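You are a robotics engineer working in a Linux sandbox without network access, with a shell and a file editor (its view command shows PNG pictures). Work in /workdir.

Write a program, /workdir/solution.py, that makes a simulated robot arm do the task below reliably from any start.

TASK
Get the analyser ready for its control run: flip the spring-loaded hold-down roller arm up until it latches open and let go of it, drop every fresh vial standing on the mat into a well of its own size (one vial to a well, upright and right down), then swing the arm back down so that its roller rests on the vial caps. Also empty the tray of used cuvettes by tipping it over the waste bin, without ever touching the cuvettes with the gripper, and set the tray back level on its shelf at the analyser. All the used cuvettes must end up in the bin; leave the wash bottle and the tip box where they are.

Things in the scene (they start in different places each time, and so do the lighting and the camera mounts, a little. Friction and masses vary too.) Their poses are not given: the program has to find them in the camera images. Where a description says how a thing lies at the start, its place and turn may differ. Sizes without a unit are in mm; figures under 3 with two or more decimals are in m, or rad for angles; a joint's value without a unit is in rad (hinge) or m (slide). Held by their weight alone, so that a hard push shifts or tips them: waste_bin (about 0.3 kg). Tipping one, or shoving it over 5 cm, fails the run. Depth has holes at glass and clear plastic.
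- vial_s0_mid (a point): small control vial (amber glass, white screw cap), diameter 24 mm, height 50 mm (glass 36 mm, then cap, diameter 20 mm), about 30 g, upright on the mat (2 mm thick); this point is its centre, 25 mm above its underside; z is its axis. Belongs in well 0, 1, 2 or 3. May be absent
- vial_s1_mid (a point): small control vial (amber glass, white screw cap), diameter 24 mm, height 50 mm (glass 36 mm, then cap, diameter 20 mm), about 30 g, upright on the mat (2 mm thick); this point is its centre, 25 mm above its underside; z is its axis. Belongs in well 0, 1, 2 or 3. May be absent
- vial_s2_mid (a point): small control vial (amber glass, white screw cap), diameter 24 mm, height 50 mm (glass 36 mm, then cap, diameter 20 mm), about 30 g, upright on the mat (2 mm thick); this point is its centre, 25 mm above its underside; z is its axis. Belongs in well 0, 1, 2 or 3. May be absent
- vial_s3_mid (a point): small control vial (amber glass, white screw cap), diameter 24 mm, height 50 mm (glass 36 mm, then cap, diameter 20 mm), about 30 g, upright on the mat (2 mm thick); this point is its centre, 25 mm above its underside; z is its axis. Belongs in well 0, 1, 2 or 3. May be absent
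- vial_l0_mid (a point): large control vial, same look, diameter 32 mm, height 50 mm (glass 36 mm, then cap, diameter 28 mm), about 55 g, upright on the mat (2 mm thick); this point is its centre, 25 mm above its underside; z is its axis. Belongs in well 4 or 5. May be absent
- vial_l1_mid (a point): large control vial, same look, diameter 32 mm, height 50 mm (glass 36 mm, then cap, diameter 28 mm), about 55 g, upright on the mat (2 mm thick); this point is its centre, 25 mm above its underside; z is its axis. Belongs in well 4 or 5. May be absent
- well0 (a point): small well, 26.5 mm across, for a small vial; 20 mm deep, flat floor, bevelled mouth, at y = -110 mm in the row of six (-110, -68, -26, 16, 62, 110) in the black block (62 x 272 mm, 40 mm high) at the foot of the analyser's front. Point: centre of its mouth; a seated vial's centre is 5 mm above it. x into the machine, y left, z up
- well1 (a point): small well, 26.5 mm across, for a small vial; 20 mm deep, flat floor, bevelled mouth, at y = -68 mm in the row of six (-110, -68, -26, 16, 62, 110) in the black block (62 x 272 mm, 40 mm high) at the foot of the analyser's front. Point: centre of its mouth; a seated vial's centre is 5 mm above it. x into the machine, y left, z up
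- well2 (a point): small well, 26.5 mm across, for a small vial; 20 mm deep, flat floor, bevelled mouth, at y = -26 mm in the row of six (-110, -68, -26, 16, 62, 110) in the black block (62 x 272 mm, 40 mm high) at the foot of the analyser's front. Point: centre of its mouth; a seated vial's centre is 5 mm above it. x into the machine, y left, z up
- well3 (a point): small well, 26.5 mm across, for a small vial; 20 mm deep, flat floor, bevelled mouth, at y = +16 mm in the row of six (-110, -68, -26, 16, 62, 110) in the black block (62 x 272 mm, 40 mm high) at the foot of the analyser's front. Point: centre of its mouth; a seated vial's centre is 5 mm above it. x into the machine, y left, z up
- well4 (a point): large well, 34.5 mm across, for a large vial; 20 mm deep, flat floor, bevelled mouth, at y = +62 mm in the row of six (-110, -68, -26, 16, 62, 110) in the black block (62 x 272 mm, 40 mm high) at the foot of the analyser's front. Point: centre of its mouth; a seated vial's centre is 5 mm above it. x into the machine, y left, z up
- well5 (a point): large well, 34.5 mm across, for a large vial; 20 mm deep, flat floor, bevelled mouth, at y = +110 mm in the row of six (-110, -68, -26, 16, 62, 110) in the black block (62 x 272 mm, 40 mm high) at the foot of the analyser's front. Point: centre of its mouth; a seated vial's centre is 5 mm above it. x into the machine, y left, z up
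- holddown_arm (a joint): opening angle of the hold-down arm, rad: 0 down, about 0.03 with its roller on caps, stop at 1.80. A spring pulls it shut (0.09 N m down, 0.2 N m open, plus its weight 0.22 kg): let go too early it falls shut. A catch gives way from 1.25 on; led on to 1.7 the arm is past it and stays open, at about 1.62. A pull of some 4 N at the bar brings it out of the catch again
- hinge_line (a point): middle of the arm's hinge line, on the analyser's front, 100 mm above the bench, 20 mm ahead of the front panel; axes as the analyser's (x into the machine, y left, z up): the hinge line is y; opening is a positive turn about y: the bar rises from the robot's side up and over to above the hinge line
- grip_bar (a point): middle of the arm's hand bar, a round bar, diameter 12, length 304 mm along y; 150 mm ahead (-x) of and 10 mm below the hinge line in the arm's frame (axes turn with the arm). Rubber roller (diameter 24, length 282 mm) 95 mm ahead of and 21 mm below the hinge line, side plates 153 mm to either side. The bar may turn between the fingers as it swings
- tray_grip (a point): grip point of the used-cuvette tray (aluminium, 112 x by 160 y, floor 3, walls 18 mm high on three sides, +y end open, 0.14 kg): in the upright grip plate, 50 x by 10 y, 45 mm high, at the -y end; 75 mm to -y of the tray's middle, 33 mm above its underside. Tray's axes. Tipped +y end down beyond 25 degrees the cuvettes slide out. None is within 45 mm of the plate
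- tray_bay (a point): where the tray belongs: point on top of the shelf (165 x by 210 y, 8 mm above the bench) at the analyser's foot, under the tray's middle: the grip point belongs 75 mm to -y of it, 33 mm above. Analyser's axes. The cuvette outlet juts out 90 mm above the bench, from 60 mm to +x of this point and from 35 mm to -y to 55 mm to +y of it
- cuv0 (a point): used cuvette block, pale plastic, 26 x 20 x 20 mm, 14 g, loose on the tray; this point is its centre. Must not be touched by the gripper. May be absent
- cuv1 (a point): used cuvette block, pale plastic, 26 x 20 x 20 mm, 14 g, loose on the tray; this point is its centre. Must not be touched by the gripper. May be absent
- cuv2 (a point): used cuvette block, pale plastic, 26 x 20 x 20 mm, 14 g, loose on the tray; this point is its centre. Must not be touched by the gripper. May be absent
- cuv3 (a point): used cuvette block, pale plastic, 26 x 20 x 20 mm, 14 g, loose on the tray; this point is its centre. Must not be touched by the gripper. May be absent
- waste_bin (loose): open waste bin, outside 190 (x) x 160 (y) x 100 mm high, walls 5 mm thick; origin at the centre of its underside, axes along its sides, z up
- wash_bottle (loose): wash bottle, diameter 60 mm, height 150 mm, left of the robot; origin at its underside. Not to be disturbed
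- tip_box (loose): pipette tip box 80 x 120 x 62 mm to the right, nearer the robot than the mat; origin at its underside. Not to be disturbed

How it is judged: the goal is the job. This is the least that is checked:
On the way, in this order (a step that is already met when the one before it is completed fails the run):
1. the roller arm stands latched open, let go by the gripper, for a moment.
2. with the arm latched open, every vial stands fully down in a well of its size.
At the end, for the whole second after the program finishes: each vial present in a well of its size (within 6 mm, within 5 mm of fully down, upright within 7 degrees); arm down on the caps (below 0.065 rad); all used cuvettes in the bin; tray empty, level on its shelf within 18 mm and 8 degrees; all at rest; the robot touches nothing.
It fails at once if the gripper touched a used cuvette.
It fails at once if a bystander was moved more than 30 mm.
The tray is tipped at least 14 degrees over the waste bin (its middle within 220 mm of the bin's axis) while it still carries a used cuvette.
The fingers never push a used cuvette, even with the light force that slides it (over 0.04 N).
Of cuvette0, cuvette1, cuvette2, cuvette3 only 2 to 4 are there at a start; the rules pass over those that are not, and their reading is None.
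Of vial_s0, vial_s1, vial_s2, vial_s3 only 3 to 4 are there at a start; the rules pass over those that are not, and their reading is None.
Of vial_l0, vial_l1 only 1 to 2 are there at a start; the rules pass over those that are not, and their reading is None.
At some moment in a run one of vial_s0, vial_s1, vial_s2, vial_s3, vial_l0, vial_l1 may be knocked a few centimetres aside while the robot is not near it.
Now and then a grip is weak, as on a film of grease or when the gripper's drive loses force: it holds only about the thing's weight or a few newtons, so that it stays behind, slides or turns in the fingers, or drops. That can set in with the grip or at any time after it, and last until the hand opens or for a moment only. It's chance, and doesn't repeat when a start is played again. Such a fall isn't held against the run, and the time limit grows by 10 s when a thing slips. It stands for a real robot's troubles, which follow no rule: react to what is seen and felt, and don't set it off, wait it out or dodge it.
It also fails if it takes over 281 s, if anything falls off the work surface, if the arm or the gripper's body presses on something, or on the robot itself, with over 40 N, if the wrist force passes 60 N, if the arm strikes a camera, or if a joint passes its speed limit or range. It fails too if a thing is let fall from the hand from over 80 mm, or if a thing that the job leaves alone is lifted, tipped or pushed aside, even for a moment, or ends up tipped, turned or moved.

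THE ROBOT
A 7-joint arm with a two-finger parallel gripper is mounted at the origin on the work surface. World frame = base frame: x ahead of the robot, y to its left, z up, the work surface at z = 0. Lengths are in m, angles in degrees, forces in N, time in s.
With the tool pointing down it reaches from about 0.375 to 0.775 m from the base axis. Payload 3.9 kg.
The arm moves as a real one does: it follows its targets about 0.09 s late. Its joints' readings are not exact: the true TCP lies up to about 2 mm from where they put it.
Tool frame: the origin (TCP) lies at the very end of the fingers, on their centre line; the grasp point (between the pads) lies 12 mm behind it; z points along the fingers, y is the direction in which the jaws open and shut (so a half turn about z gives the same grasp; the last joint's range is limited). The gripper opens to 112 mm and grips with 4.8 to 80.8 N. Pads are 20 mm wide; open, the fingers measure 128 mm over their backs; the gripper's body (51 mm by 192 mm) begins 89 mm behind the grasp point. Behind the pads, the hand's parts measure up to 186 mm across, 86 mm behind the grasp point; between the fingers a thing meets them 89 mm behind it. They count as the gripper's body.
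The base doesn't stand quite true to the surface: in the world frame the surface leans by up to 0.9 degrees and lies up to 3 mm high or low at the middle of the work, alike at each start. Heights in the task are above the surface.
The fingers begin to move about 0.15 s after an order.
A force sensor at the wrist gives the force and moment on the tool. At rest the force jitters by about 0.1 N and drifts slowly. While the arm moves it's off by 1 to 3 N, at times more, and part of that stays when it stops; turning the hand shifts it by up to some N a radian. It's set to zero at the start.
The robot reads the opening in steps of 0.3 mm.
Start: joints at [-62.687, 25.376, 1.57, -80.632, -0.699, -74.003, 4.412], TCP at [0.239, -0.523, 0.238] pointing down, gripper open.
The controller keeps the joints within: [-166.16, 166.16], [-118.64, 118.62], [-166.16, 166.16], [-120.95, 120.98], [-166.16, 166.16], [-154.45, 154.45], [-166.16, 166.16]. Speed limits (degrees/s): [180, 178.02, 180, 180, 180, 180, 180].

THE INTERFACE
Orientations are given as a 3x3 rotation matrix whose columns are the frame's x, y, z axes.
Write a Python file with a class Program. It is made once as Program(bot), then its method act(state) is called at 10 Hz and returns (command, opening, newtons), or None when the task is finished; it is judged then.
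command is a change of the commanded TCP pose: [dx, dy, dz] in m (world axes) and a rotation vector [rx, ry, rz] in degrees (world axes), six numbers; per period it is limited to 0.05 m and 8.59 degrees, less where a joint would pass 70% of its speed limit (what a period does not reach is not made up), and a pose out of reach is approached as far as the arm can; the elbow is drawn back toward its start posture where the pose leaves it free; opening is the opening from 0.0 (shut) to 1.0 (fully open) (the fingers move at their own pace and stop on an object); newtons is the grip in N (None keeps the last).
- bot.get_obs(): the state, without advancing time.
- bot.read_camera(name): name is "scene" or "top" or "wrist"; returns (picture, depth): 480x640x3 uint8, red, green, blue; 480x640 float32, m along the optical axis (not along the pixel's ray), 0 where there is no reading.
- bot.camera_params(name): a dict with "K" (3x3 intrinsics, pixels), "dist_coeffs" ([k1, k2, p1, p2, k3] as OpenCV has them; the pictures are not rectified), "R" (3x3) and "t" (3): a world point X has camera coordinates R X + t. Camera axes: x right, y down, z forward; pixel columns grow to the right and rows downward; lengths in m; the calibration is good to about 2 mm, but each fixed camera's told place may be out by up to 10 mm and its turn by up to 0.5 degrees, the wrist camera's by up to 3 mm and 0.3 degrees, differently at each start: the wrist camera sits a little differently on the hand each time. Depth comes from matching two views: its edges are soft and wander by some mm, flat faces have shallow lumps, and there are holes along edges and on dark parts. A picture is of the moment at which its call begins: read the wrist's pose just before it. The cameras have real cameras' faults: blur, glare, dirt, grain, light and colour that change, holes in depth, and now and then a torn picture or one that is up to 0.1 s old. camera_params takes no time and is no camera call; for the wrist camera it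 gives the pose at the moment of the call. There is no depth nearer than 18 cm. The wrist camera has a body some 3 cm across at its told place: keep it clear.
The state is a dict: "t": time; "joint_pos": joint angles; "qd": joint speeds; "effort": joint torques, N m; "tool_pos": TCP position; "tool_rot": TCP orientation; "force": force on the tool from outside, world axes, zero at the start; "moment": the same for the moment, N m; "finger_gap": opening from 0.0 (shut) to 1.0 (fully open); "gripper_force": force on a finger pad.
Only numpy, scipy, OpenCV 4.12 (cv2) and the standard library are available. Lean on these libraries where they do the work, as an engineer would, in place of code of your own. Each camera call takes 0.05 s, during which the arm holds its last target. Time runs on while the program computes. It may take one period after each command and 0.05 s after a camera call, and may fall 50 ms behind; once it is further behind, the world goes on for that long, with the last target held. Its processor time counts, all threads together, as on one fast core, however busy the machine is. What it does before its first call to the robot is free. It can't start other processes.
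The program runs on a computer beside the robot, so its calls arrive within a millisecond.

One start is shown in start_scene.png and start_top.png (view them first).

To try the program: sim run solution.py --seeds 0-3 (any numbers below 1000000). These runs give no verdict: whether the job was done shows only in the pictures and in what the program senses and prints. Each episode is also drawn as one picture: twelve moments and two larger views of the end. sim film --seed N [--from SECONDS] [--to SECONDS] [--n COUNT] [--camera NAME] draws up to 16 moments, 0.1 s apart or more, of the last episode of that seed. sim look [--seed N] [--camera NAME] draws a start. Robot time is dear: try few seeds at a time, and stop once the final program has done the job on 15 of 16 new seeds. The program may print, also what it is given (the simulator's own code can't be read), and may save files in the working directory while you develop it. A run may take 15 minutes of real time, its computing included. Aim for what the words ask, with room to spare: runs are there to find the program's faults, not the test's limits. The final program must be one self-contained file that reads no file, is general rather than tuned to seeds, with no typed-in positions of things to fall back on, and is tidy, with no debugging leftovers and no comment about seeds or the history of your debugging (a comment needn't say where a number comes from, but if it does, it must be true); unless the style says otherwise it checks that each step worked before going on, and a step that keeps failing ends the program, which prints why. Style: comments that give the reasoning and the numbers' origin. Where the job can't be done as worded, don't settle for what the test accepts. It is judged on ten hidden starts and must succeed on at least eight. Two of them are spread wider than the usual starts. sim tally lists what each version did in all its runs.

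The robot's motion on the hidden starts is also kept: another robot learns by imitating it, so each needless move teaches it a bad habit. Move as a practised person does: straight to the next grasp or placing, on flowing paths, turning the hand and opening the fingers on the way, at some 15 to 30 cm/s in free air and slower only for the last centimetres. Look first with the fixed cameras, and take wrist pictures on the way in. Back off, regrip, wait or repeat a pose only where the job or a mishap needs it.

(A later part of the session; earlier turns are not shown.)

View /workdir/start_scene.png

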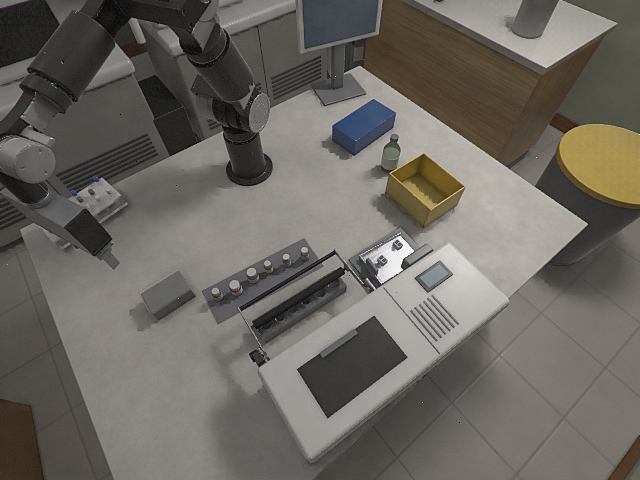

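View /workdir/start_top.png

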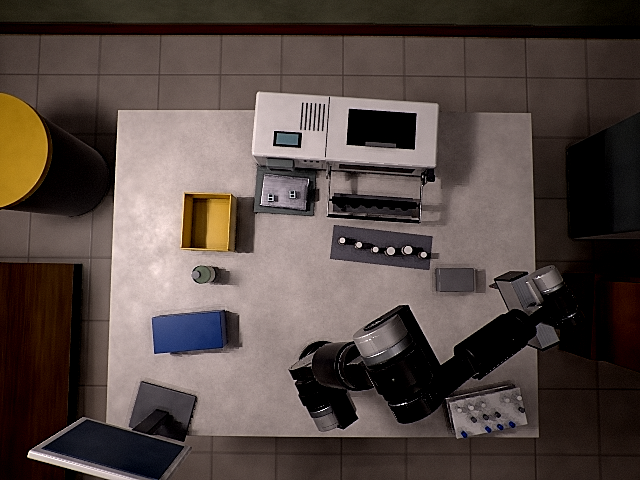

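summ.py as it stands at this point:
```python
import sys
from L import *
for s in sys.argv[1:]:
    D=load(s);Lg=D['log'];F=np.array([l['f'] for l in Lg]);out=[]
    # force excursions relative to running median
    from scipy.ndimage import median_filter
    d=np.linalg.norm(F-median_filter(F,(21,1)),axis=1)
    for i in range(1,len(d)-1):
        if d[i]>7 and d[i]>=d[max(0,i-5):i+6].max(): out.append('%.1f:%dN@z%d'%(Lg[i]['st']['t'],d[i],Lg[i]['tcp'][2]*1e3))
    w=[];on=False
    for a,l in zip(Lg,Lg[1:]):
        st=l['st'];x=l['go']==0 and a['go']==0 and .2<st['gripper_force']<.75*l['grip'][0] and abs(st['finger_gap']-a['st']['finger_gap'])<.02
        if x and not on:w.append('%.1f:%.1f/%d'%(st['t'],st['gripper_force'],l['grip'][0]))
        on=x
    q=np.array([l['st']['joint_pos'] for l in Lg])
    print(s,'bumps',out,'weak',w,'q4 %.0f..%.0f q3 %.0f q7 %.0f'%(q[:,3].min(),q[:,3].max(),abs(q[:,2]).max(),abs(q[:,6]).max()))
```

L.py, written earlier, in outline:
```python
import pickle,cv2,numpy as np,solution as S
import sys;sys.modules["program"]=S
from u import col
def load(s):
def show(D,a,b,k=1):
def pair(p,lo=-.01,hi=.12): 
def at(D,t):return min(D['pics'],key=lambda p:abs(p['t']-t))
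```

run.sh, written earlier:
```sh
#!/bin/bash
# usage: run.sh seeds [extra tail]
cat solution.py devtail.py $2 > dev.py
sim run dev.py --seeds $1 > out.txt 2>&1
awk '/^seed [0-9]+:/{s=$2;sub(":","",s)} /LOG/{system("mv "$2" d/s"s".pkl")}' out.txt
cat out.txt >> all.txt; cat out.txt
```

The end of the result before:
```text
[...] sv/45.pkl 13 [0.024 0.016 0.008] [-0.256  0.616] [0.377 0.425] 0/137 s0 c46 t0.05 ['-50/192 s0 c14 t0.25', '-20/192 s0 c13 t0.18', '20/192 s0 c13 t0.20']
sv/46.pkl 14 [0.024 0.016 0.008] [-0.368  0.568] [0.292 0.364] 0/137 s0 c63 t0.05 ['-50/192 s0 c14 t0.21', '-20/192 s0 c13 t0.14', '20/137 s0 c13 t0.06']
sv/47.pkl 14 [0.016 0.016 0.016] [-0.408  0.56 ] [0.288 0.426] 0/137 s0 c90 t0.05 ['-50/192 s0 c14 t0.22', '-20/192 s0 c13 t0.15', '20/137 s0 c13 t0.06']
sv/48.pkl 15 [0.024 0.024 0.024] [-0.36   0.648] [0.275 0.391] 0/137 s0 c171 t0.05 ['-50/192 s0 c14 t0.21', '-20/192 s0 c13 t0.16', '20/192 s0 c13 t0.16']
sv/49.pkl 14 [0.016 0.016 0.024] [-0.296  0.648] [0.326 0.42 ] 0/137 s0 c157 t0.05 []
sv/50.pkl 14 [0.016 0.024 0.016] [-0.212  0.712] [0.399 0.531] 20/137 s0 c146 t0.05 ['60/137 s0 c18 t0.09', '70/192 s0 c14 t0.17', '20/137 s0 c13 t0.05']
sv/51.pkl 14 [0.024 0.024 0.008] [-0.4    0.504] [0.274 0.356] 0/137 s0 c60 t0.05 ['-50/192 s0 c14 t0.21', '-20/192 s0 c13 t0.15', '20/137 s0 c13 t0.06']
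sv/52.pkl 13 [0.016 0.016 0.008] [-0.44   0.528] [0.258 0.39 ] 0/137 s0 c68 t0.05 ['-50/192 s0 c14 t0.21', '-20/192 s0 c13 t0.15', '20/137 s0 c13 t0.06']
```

```bash
cd /workdir && ./run.sh 22,39,38,35 | grep -v "vial in"; python3 ins.py 22 39 38 35 | grep -v clean; python3 summ.py 22 39 38 35; sim tally | tail -2
cat > ends.py <<'E'
import sys,glob,cv2,numpy as np
ims=[]
for s in sys.argv[1:]:
    f=max(glob.glob(f'pics/film_*_{s}.png'),key=lambda f:int(f.split('_')[1]));im=cv2.imread(f)[675:].copy()
    im=np.hstack([im[:,:600],cv2.resize(im[70:340,690:1050],(600,450),interpolation=cv2.INTER_CUBIC)]);cv2.putText(im,s,(610,30),0,1,(0,0,255),2);ims.append(im)
cv2.imwrite('pics/ends.png',np.vstack(ims))
E
python3 ends.py 22 39 38 35
```

View /workdir/pics/ends.png

```text
seed 22: ran (69.66 s, 0.06 s of it while the program computed)
  peaks (forces smoothed over 0.04 s; joint_speed as a share of its limit): {'wrist_N': 41.96, 'joint_speed': 0.54}
  printed:
    LOG d/r464392177.pkl
      0.0 s  found the analyser, the bin and 6 vials
      8.9 s  the arm is latched open
     54.8 s  the arm is down
     68.3 s  the tray is empty and back on its shelf
     68.3 s  done
seed 39: ran (56.76 s, 0.16 s of it while the program computed)
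  peaks (forces smoothed over 0.04 s; joint_speed as a share of its limit): {'wrist_N': 24.39, 'joint_speed': 0.5}
  printed:
    LOG d/r464384684.pkl
      0.0 s  found the analyser, the bin and 4 vials
      9.1 s  the arm is latched open
     33.9 s  the vial has caught on the well's mouth
     42.6 s  the arm is down
     55.4 s  the tray is empty and back on its shelf
     55.4 s  done
seed 38: ran (60.79 s, 0.14 s of it while the program computed)
  peaks (forces smoothed over 0.04 s; joint_speed as a share of its limit): {'wrist_N': 9.46, 'joint_speed': 0.54}
  printed:
    LOG d/r464384529.pkl
      0.0 s  found the analyser, the bin and 5 vials
      9.2 s  the arm is latched open
     48.3 s  the arm is down
     59.4 s  the tray is empty and back on its shelf
     59.4 s  done
seed 35: ran (61.13 s, 0.08 s of it while the program computed)
  peaks (forces smoothed over 0.04 s; joint_speed as a share of its limit): {'wrist_N': 28.44, 'joint_speed': 0.48}
  printed:
    LOG d/r464392385.pkl
      0.0 s  found the analyser, the bin and 5 vials
      8.9 s  the arm is latched open
     47.2 s  the arm is down
     59.8 s  the tray is empty and back on its shelf
     59.8 s  done
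seed 22 drawn, picture: /workdir/pics/film_69_22.png
seed 35 drawn, picture: /workdir/pics/film_69_35.png
seed 38 drawn, picture: /workdir/pics/film_69_38.png
seed 39 drawn, picture: /workdir/pics/film_69_39.png
4 run
seed 22
 t 19.6 w4 yaw  50 ah  0.5 gz 27.1 trk x [1.3 1.  0.6 0.2] vial@mouth x  0.6 y -1.3 contact z49 F[-7.  5. 29.] end z49 x0.7 y-1.3
 t 46.8 w0 yaw -70 ah -0.6 gz 27.1 trk x [0.8 1.  1.  1.7] vial@mouth x  1.4 y -0.5 contact z65 F[-2.  0.  7.] end z47 x-0.5 y-1.3
seed 39
 t 33.2 w1 yaw -55 ah -0.8 gz 27.2 trk x [1.1 1.1 1.  1.4] vial@mouth x  1.3 y -0.7 contact z66 F[-6. -1. 23.] end z47 x-1.3 y-1.1
seed 38
seed 35
22 bumps ['20.7:40N@z48', '47.1:7N@z65', '52.3:9N@z235', '54.5:26N@z88'] weak ['18.1:5.0/20'] q4 -119..-51 q3 28 q7 103
39 bumps ['5.0:7N@z152', '6.2:8N@z244', '33.6:23N@z65', '35.0:22N@z65', '40.0:7N@z234', '42.3:17N@z87'] weak [] q4 -119..-52 q3 20 q7 85
38 bumps ['5.1:8N@z152', '6.3:7N@z245', '45.9:9N@z233'] weak [] q4 -119..-56 q3 15 q7 97
35 bumps ['6.0:8N@z244', '44.6:8N@z234', '46.9:22N@z86', '58.0:29N@z25'] weak ['52.8:29.5/70'] q4 -119..-50 q3 12 q7 86
version 16, dev.py: 4 runs, on seeds 22,35,38-39; peak wrist force 42 N, highest fall 68 mm, largest shift of a thing to be left alone 0 mm
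The program as it stands hasn't run.
```

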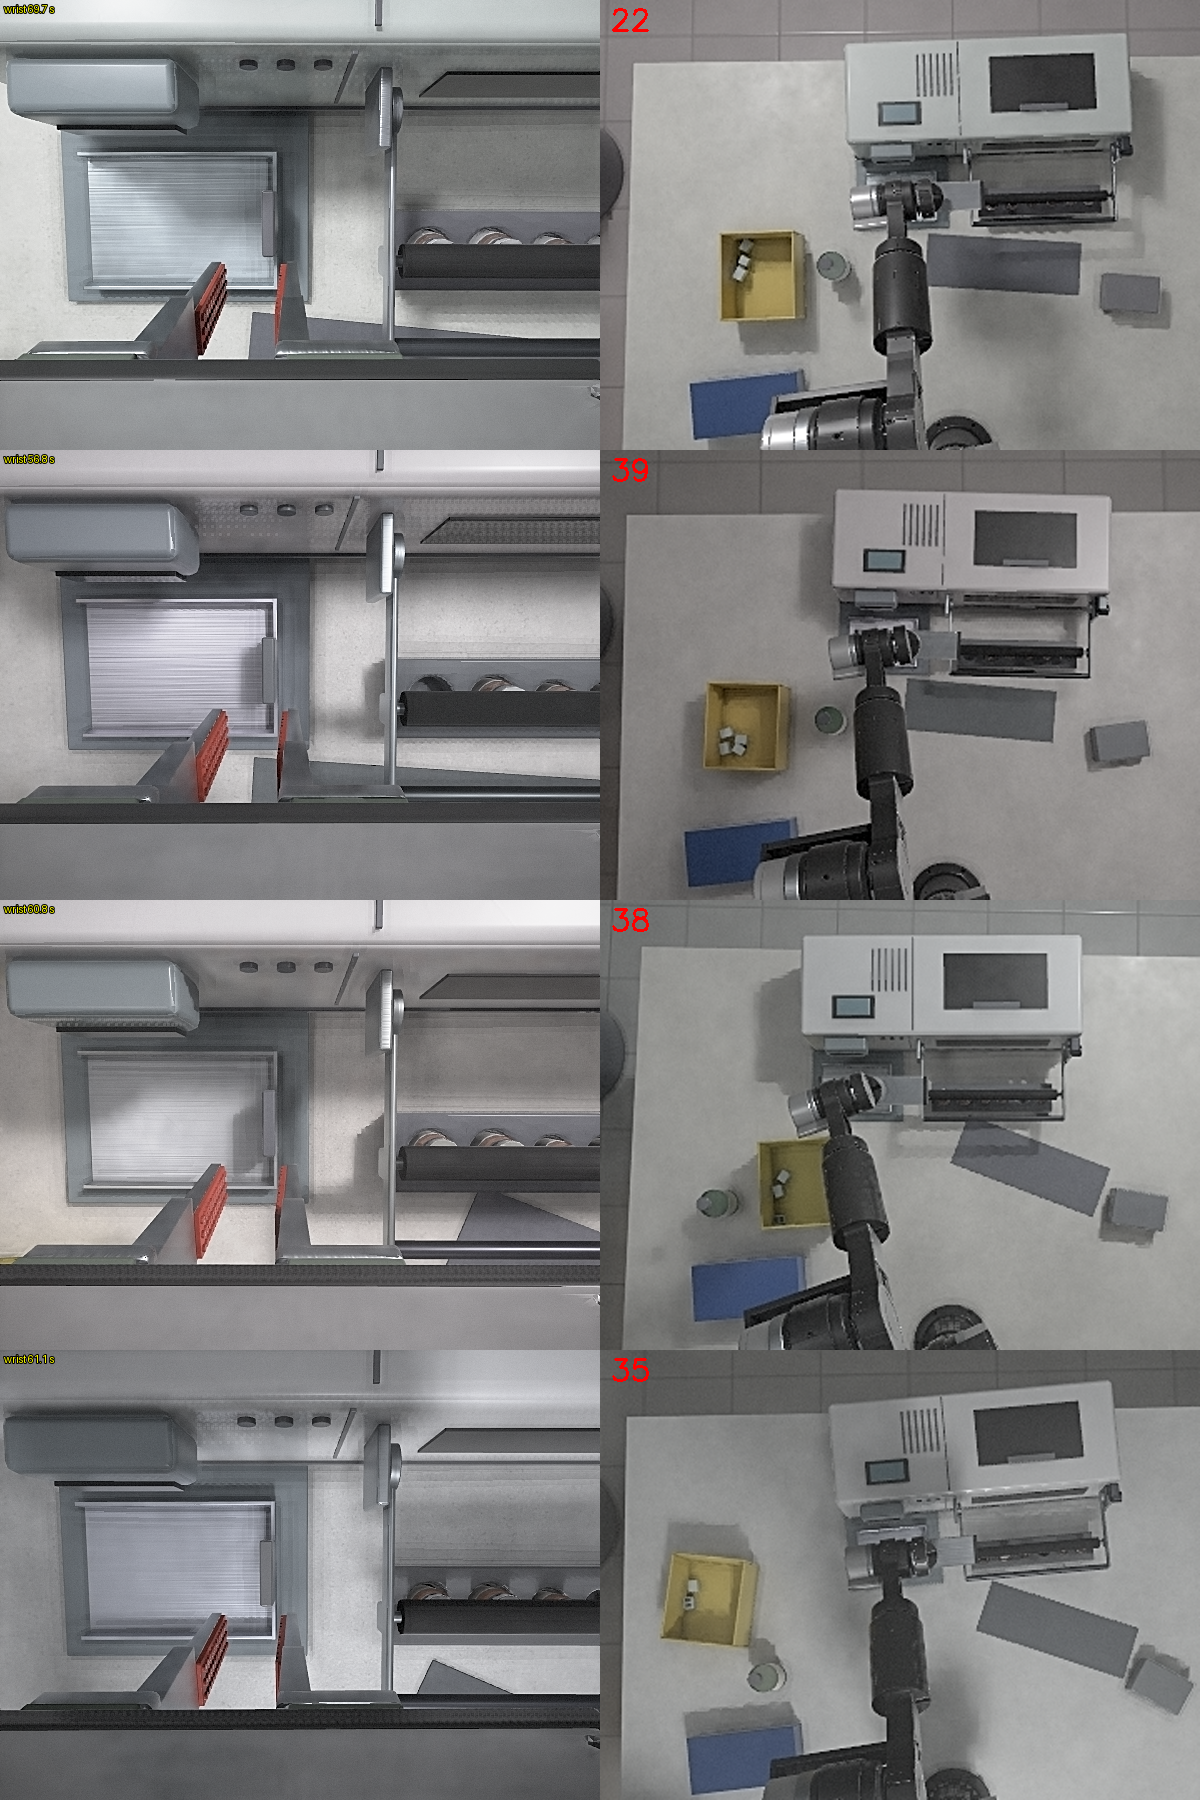

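```bash
cd /workdir && python3 -c "
from L import *
D=load(35);show(D,51.2,58.6,1)
D=load(22);show(D,54,55,1)"
```

```text
51.28 [-71.  227.3  23. ] [-4.8  0.3 21.2] [ 3.  0. 10.] F [ 0.8  1.8 -2.5] gap 9.6 gf 70.0 [   5   33    4 -107   -4  -30    5]
51.38 [-73.6 227.2  31.7] [-10.3   0.3  21.5] [ 3.  0. 10.] F [ 0.3  0.6 -3.1] gap 9.6 gf 70.0 [   5   32    4 -107   -3  -31    5]
51.48 [-74.4 227.4  46. ] [-19.6   0.1  21. ] [ 3.  0. 10.] F [ 2.1  1.4 -0.8] gap 9.6 gf 70.0 [   6   31    4 -107   -3  -32    4]
51.58 [-83.4 227.4  57.8] [-17.2   0.2  27.7] [ 3.  0. 10.] F [ 0.8  0.7 -2.1] gap 9.6 gf 70.0 [   6   29    3 -108   -2  -32    4]
51.68 [-93.6 227.3  72.4] [-8.4  0.3 32.7] [ 3.  0. 10.] F [-0.   0.5 -1.6] gap 9.6 gf 70.0 [   6   27    3 -109   -2  -34    4]
51.78 [-100.4  227.2   90.7] [-1.7  1.1 34.1] [ 3.  0. 10.] F [-0.5  1.1 -2.2] gap 9.6 gf 70.0 [   6   24    3 -109   -1  -36    3]
51.88 [-104.   227.2  109.3] [ 0.7 10.1 29.1] [ 2.  0. 10.] F [ 1.3  0.9 -1.4] gap 9.6 gf 70.0 [   6   23    3 -108   -1  -39    3]
51.98 [-103.5  229.4  127.8] [-2.3 26.  13.7] [ 2.  0. 10.] F [ 0.3  0.6 -0.5] gap 9.6 gf 70.0 [   7   21    3 -107   -1  -41    3]
52.08 [-104.4  240.3  139.6] [-4.5 37.9  1.6] [ 2.  0. 10.] F [ 1.8  0.2 -0.4] gap 9.6 gf 70.0 [   8   20    2 -106   -1  -43    5]
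52.18 [-106.4  260.2  142.9] [-5.7 41.4 -2. ] [ 2.  0. 10.] F [ 0.9  1.  -0.6] gap 9.6 gf 70.0 [  11   20    2 -106   -1  -43    7]
52.28 [-108.1  283.9  143.5] [-7.2 41.1 -3.1] [ 2.  0. 10.] F [ 0.6  1.  -1.8] gap 9.6 gf 70.0 [  14   20    2 -106   -2  -43   11]
52.38 [-110.9  308.   143.9] [-7.6 40.4 -3.8] [ 2.  0. 10.] F [ 0.7  1.7 -1.9] gap 9.6 gf 70.0 [  17   20    2 -106   -3  -43   14]
52.48 [-114.6  331.6  144.3] [-7.  40.3 -4.5] [ 1.  0. 10.] F [ 1.   0.8 -1.5] gap 9.6 gf 70.0 [  20   20    2 -106   -3  -43   18]
52.58 [-119.8  354.4  144.5] [-5.  40.9 -5.1] [ 1.  0. 10.] F [ 0.6  1.6 -0.6] gap 9.6 gf 70.0 [  23   20    1 -106   -4  -43   21]
52.68 [-123.1  377.8  144.6] [-4.9 40.9 -5.6] [ 1.  0. 10.] F [ 0.2  1.1 -1.1] gap 9.6 gf 70.0 [  26   20    1 -106   -5  -44   25]
52.78 [-126.3  401.2  144.4] [-4.8 40.9 -5.7] [ 1.  0. 10.] F [ 0.7  1.3 -1.4] gap 9.9 gf 29.5 [  28   21    1 -105   -6  -44   28]
52.88 [-129.6  424.6  144. ] [-4.7 41.  -5.7] [ 1.  0. 10.] F [ 1.  -0.2 -1.2] gap 9.6 gf 70.0 [  31   21    1 -104   -6  -44   31]
52.98 [-132.9  448.   143.7] [-4.7 41.  -5.8] [ 0.  0. 10.] F [ 0.5  0.9 -1.5] gap 9.6 gf 70.0 [  34   22    1 -103   -7  -45   34]
53.08 [-136.1  471.2  143.4] [-4.7 41.2 -5.9] [ 0.  0. 10.] F [ 0.7  1.1 -1. ] gap 9.6 gf 70.0 [  36   23    1 -102   -7  -46   37]
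53.18 [-139.2  494.2  143.1] [-4.5 39.9 -5.5] [ 0. -1. 10.] F [ 1.4  1.1 -0.5] gap 9.6 gf 70.0 [  38   24    1 -101   -8  -46   40]
53.28 [-142.2  516.6  143. ] [-2.9 29.5 -4. ] [ 0. -3. 10.] F [ 1.5  0.9 -1.1] gap 9.6 gf 70.0 [ 41  25   1 -99  -9 -47  43]
53.38 [-145.4  536.5  143.5] [ 0.2 11.9 -1.6] [-0. -7. 10.] F [ 0.2  3.1 -0.9] gap 9.6 gf 70.0 [ 43  26   1 -97 -10 -49  46]
53.48 [-146.9  547.1  145.2] [1.7 3.7 1.3] [  0. -11.  10.] F [ 0.1  2.4 -0.2] gap 9.6 gf 70.0 [ 46  28   1 -94 -12 -53  49]
53.58 [-147.2  549.8  148. ] [2.  3.7 4.3] [ -0. -14.  10.] F [ 0.7  1.6 -0.7] gap 9.6 gf 70.0 [ 48  29   0 -92 -15 -57  51]
53.68 [-147.2  552.   152.6] [2.  4.7 5.6] [  0. -18.  10.] F [ 0.9  1.8 -2.2] gap 9.6 gf 70.0 [ 50  31  -1 -89 -17 -61  53]
53.78 [-147.2  555.   158.4] [2.  5.6 5.3] [ -0. -21.  10.] F [ 0.6  2.4 -1.3] gap 9.6 gf 70.0 [ 52  33  -1 -86 -18 -65  54]
53.88 [-147.2  558.3  164.3] [1.9 6.5 4.6] [ -0. -25.  10.] F [ 0.9  2.6 -1.3] gap 9.6 gf 70.0 [ 53  35  -1 -83 -20 -70  55]
53.98 [-147.1  562.2  169.9] [1.9 7.4 3.9] [ -0. -28.  10.] F [ 1.   2.6 -1.5] gap 9.6 gf 70.0 [ 55  37  -1 -80 -22 -74  56]
54.08 [-147.1  566.6  175.1] [1.9 8.2 3.2] [ -0. -32.  10.] F [ 1.2  2.9 -2.3] gap 9.6 gf 70.0 [ 56  39  -1 -76 -23 -78  56]
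54.18 [-147.1  571.5  179.8] [1.9 7.3 1.6] [ -0. -34.  10.] F [ 1.2  3.1 -1.4] gap 9.6 gf 70.0 [ 57  41  -1 -73 -24 -83  57]
54.28 [-147.1  576.8  183.3] [ 1.9  3.4 -0.8] [ -0. -35.  10.] F [ 0.9  4.6 -1.1] gap 9.6 gf 70.0 [ 58  44  -1 -69 -26 -86  57]
54.38 [-147.6  581.   184.4] [ 2.4 -0.9 -1.9] [ -0. -35.  10.] F [ 0.7  5.4 -0.9] gap 9.6 gf 70.0 [ 59  45  -1 -67 -27 -89  57]
54.48 [-147.1  581.5  184.9] [ 1.9 -1.4 -2.3] [ -0. -35.  10.] F [ 0.7  4.5 -1.7] gap 9.6 gf 70.0 [ 59  46  -1 -66 -27 -90  57]
54.58 [-146.1  580.2  185.2] [ 0.9 -0.1 -2.7] [ -0. -35.  10.] F [ 0.7  3.9 -2.3] gap 9.6 gf 70.0 [ 59  46  -2 -66 -27 -90  56]
54.68 [-145.2  579.5  185.3] [ 0.   0.6 -2.8] [ -0. -35.  10.] F [ 1.1  4.  -1.8] gap 9.6 gf 70.0 [ 59  46  -2 -66 -27 -90  56]
54.78 [-144.8  579.2  184.9] [-0.5  0.9 -2.4] [ -0. -35.  10.] F [ 0.8  3.7 -2.2] gap 9.6 gf 70.0 [ 60  46  -2 -66 -27 -90  56]
54.88 [-144.4  579.   184.6] [-0.8 -0.2 -3.1] [ -0. -34.  10.] F [ 1.1  3.9 -1.9] gap 9.6 gf 70.0 [ 60  46  -2 -66 -27 -90  56]
54.98 [-144.5  579.   184. ] [-0.7 -4.1 -5.8] [ -0. -32.  10.] F [ 0.7  4.4 -1.2] gap 9.6 gf 70.0 [ 60  47  -2 -66 -27 -90  56]
55.08 [-145.7  580.1  177.4] [  0.5 -11.6  -4.9] [ -0. -27.  10.] F [ 0.7  5.1 -2. ] gap 9.6 gf 70.0 [ 60  46  -3 -67 -26 -88  56]
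55.18 [-147.6  577.8  171.4] [  2.4 -17.3  -7.8] [ -0. -21.  10.] F [ 0.3  4.4 -1.8] gap 9.6 gf 70.0 [ 59  44  -3 -70 -25 -84  56]
55.28 [-147.6  571.8  165.2] [  2.4 -18.4 -13.1] [  0. -14.  10.] F [ 0.7  5.  -0.8] gap 9.6 gf 70.0 [ 58  41  -3 -75 -22 -79  55]
55.38 [-147.4  564.   156.7] [  2.2 -15.2 -14. ] [-0. -8. 10.] F [-0.5  3.4 -1.2] gap 9.6 gf 70.0 [ 56  37  -3 -81 -19 -71  54]
55.48 [-147.1  555.9  147.5] [ 2.  -9.9 -8.6] [ 0. -3. 10.] F [-0.1  1.8 -0.5] gap 9.6 gf 70.0 [ 53  34  -3 -86 -16 -63  52]
55.58 [-145.5  547.4  141.1] [  1.9 -14.2  -3.5] [ 0. -1. 10.] F [ 0.1  1.  -0.9] gap 9.6 gf 70.0 [ 50  31  -3 -91 -13 -56  49]
55.68 [-144.7  541.5  137.7] [  4.2 -30.9  -0.2] [ 0.  0. 10.] F [-0.2  3.1 -1.2] gap 9.6 gf 70.0 [ 48  29  -3 -94  -9 -51  46]
55.78 [-142.9  527.3  136.4] [  6.1 -44.1   1.5] [ 0.  0. 10.] F [ 0.7  1.5 -1.7] gap 9.6 gf 70.0 [ 45  27  -2 -97  -7 -48  43]
55.88 [-140.5  506.   136. ] [  7.5 -50.4   2.4] [ 1.  0. 10.] F [ 0.3  2.  -0.3] gap 9.6 gf 70.0 [ 43  26  -2 -99  -6 -47  40]
55.98 [-137.4  480.8  136. ] [  8.1 -52.7   2.9] [ 1.  0. 10.] F [ 0.2  2.2 -1.7] gap 9.6 gf 70.0 [  40   25   -3 -100   -6  -46   36]
56.08 [-133.4  453.   136.5] [  7.9 -52.5   2.8] [ 1.  0. 10.] F [ 0.2  0.8 -1.1] gap 9.6 gf 70.0 [  38   24   -3 -102   -5  -45   32]
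56.18 [-129.4  425.4  137. ] [  7.6 -52.4   2.7] [ 1. -0. 10.] F [ 1.6  1.2 -0.4] gap 9.6 gf 70.0 [  35   23   -3 -103   -4  -45   29]
56.28 [-125.5  397.9  137.5] [  7.5 -52.5   2.7] [ 2.  0. 10.] F [ 1.2  0.8 -0.8] gap 9.6 gf 70.0 [  32   22   -4 -104   -3  -44   25]
56.38 [-121.6  370.4  137.9] [  7.3 -52.5   2.6] [ 2.  0. 10.] F [ 0.1  1.1 -0.8] gap 9.6 gf 70.0 [  29   22   -4 -105   -2  -44   21]
56.48 [-117.6  342.9  138.4] [  7.1 -52.6   2.6] [ 2.  0. 10.] F [ 1.8  1.2 -1. ] gap 9.6 gf 70.0 [  26   22   -4 -105   -1  -44   17]
56.58 [-113.7  315.4  138.9] [  6.8 -52.    2.6] [ 2.  0. 10.] F [ 0.9  0.6 -0.7] gap 9.6 gf 70.0 [  22   21   -4 -105    0  -44   12]
56.68 [-110.3  287.9  138.9] [  6.3 -45.5   1.6] [ 2.  0. 10.] F [ 1.3  1.6 -1.5] gap 9.6 gf 70.0 [  19   21   -4 -105    1  -44    8]
56.78 [-108.4  261.8  138.7] [  6.  -30.9  -8.5] [ 2.  0. 10.] F [ 0.1  0.4 -1.3] gap 9.6 gf 70.0 [  16   21   -4 -105    2  -44    4]
56.88 [-105.6  242.1  138.1] [  3.6 -12.  -27.8] [ 1.  0. 10.] F [-0.7  0.3 -0.1] gap 9.6 gf 70.0 [  14   21   -4 -105    2  -43    2]
56.98 [-99.5 232.7 129.7] [ -0.6  -0.7 -45. ] [ 0.  0. 10.] F [ 1.7 -0.4  0.6] gap 9.6 gf 70.0 [  12   22   -4 -105    3  -41    1]
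57.08 [-98.1 231.3 109.2] [  6.1   1.7 -44.1] [ 0.  0. 10.] F [ 0.7  1.7 -0.8] gap 9.6 gf 70.0 [  12   24   -4 -106    3  -39    1]
57.18 [-96.1 231.1  84.6] [ 14.3   1.9 -31.2] [-0.  0. 10.] F [ 0.4  1.6 -2.4] gap 9.6 gf 70.0 [  13   27   -4 -107    3  -36    2]
57.28 [-92.2 230.4  64. ] [ 18.2   2.6 -19. ] [-0.  0. 10.] F [-0.9  1.2 -2.8] gap 9.6 gf 70.0 [  13   29   -4 -107    3  -34    2]
57.38 [-83.5 231.   51.9] [  9.5   2.  -13.8] [-0.  0. 10.] F [-0.3  1.1 -1.4] gap 9.6 gf 70.0 [  12   31   -4 -106    3  -33    2]
57.48 [-75.4 232.4  44. ] [  1.4   0.6 -12.9] [-0.  0. 10.] F [ 1.5  0.8 -1. ] gap 9.6 gf 70.0 [  12   32   -4 -105    3  -32    2]
57.58 [-73.  233.   38.1] [ -1.    0.  -11.9] [-0.  0. 10.] F [ 0.3  1.2 -1.3] gap 9.6 gf 70.0 [  12   33   -4 -105    3  -31    2]
57.68 [-70.9 233.   32.9] [ -3.1  -0.  -10.1] [-0.  0. 10.] F [ 1.3  1.  -1.6] gap 9.6 gf 70.0 [  12   34   -3 -105    3  -31    2]
57.78 [-72.2 232.8  27.4] [-1.8  0.2 -6.9] [-0.  0. 10.] F [ 0.4  1.4 -1.6] gap 9.6 gf 70.0 [  12   34   -3 -105    3  -30    2]
57.88 [-70.4 232.5  25.5] [-3.6  0.5 -0. ] [-0.  0. 10.] F [-4.5  2.6 27.7] gap 9.6 gf 70.0 [  12   34   -3 -105    3  -29    2]
57.98 [-69.7 232.5  25.5] [-4.3  0.5  0. ] [-0.  0. 10.] F [-4.6  2.1 27.9] gap 9.6 gf 70.0 [  12   34   -3 -105    3  -29    2]
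58.08 [-69.7 232.5  25.5] [-4.3  0.5  0. ] [-0.  0. 10.] F [-2.2  1.9 26.1] gap 9.6 gf 70.0 [  12   34   -3 -105    3  -29    2]
58.18 [-71.4 232.6  24.9] [-2.6  0.4  0.6] [-0.  0. 10.] F [0.1 0.7 0.5] gap 12.2 gf 0.0 [  12   34   -3 -105    3  -29    2]
58.28 [-72.3 232.7  24.7] [-1.7  0.3  0.8] [-0.  0. 10.] F [0.8 1.1 0.3] gap 23.1 gf 0.0 [  12   34   -3 -105    4  -30    2]
58.38 [-73.  232.7  24.6] [-1.4  0.3  3.8] [-0.  0. 10.] F [0.7 0.9 0.1] gap 27.4 gf 0.0 [  12   34   -3 -105    4  -30    2]
58.48 [-74.1 232.7  24.5] [-1.7  0.2 12.6] [-0.  0. 10.] F [ 0.6  1.4 -0.2] gap 27.8 gf 0.0 [  12   34   -3 -105    4  -30    2]
58.58 [-75.8 232.9  27.8] [-2.1 -0.  23.8] [-0.  0. 10.] F [ 1.3  1.2 -0.8] gap 28.1 gf 0.0 [  12   34   -3 -105    4  -30    2]
54.06 [-149.2   -1.2  104.7] [ -2.1   1.2 -15.6] [-90.   0.  -0.] F [ 5.6  0.2 -2.4] gap 11.6 gf 12.0 [-14  30  -4 -97   3 -53  69]
54.16 [-149.6   -1.3   96.8] [ -0.8   1.3 -11.3] [-90.   0.  -0.] F [ 7.   2.4 -2. ] gap 11.6 gf 12.0 [-14  30  -4 -97   3 -52  69]
54.26 [-149.6   -1.2   91.2] [-0.2  1.2 -7. ] [-90.   0.  -0.] F [ 5.1  0.2 -1.4] gap 11.6 gf 12.0 [-14  31  -4 -97   3 -51  69]
54.36 [-149.6   -1.3   88.6] [-0.2  1.3 -4.3] [-90.   0.  -0.] F [ 1.2  2.4 23.6] gap 11.6 gf 12.0 [-14  31  -4 -98   3 -51  69]
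54.46 [-149.6   -1.3   88.5] [-0.3  1.3 -4.2] [-90.   0.  -0.] F [-0.4  2.6 26.2] gap 11.6 gf 12.0 [-14  31  -4 -98   3 -51  69]
54.56 [-150.1   -1.    87.7] [ 0.3  1.  -3.4] [-90.   0.  -0.] F [ 0.2 -0.1  1.2] gap 14.6 gf 0.0 [-15  31  -4 -98   3 -51  69]
54.66 [-150.8   -0.3   86.4] [ 1.   0.3 -2.1] [-90.   0.  -0.] F [-0.4  0.6  0.1] gap 25.1 gf 0.0 [-15  31  -3 -98   3 -51  69]
54.76 [-150.6   -0.3   85.7] [0.7 0.3 2. ] [-90.   0.  -0.] F [-0.5  0.4 -0.3] gap 34.4 gf 0.0 [-15  31  -3 -98   3 -51  69]
54.86 [-150.3   -0.3   85.4] [ 0.5  0.3 12.3] [-90.   0.  -0.] F [-0.6  0.4 -0.1] gap 35.7 gf 0.0 [-15  31  -3 -98   3 -51  69]
54.96 [-152.6    0.4   86. ] [ 2.7 -0.4 28.5] [-90.   0.  -0.] F [-1.1  0.3 -1.2] gap 36.0 gf 0.0 [-15  31  -3 -98   3 -51  69]
```

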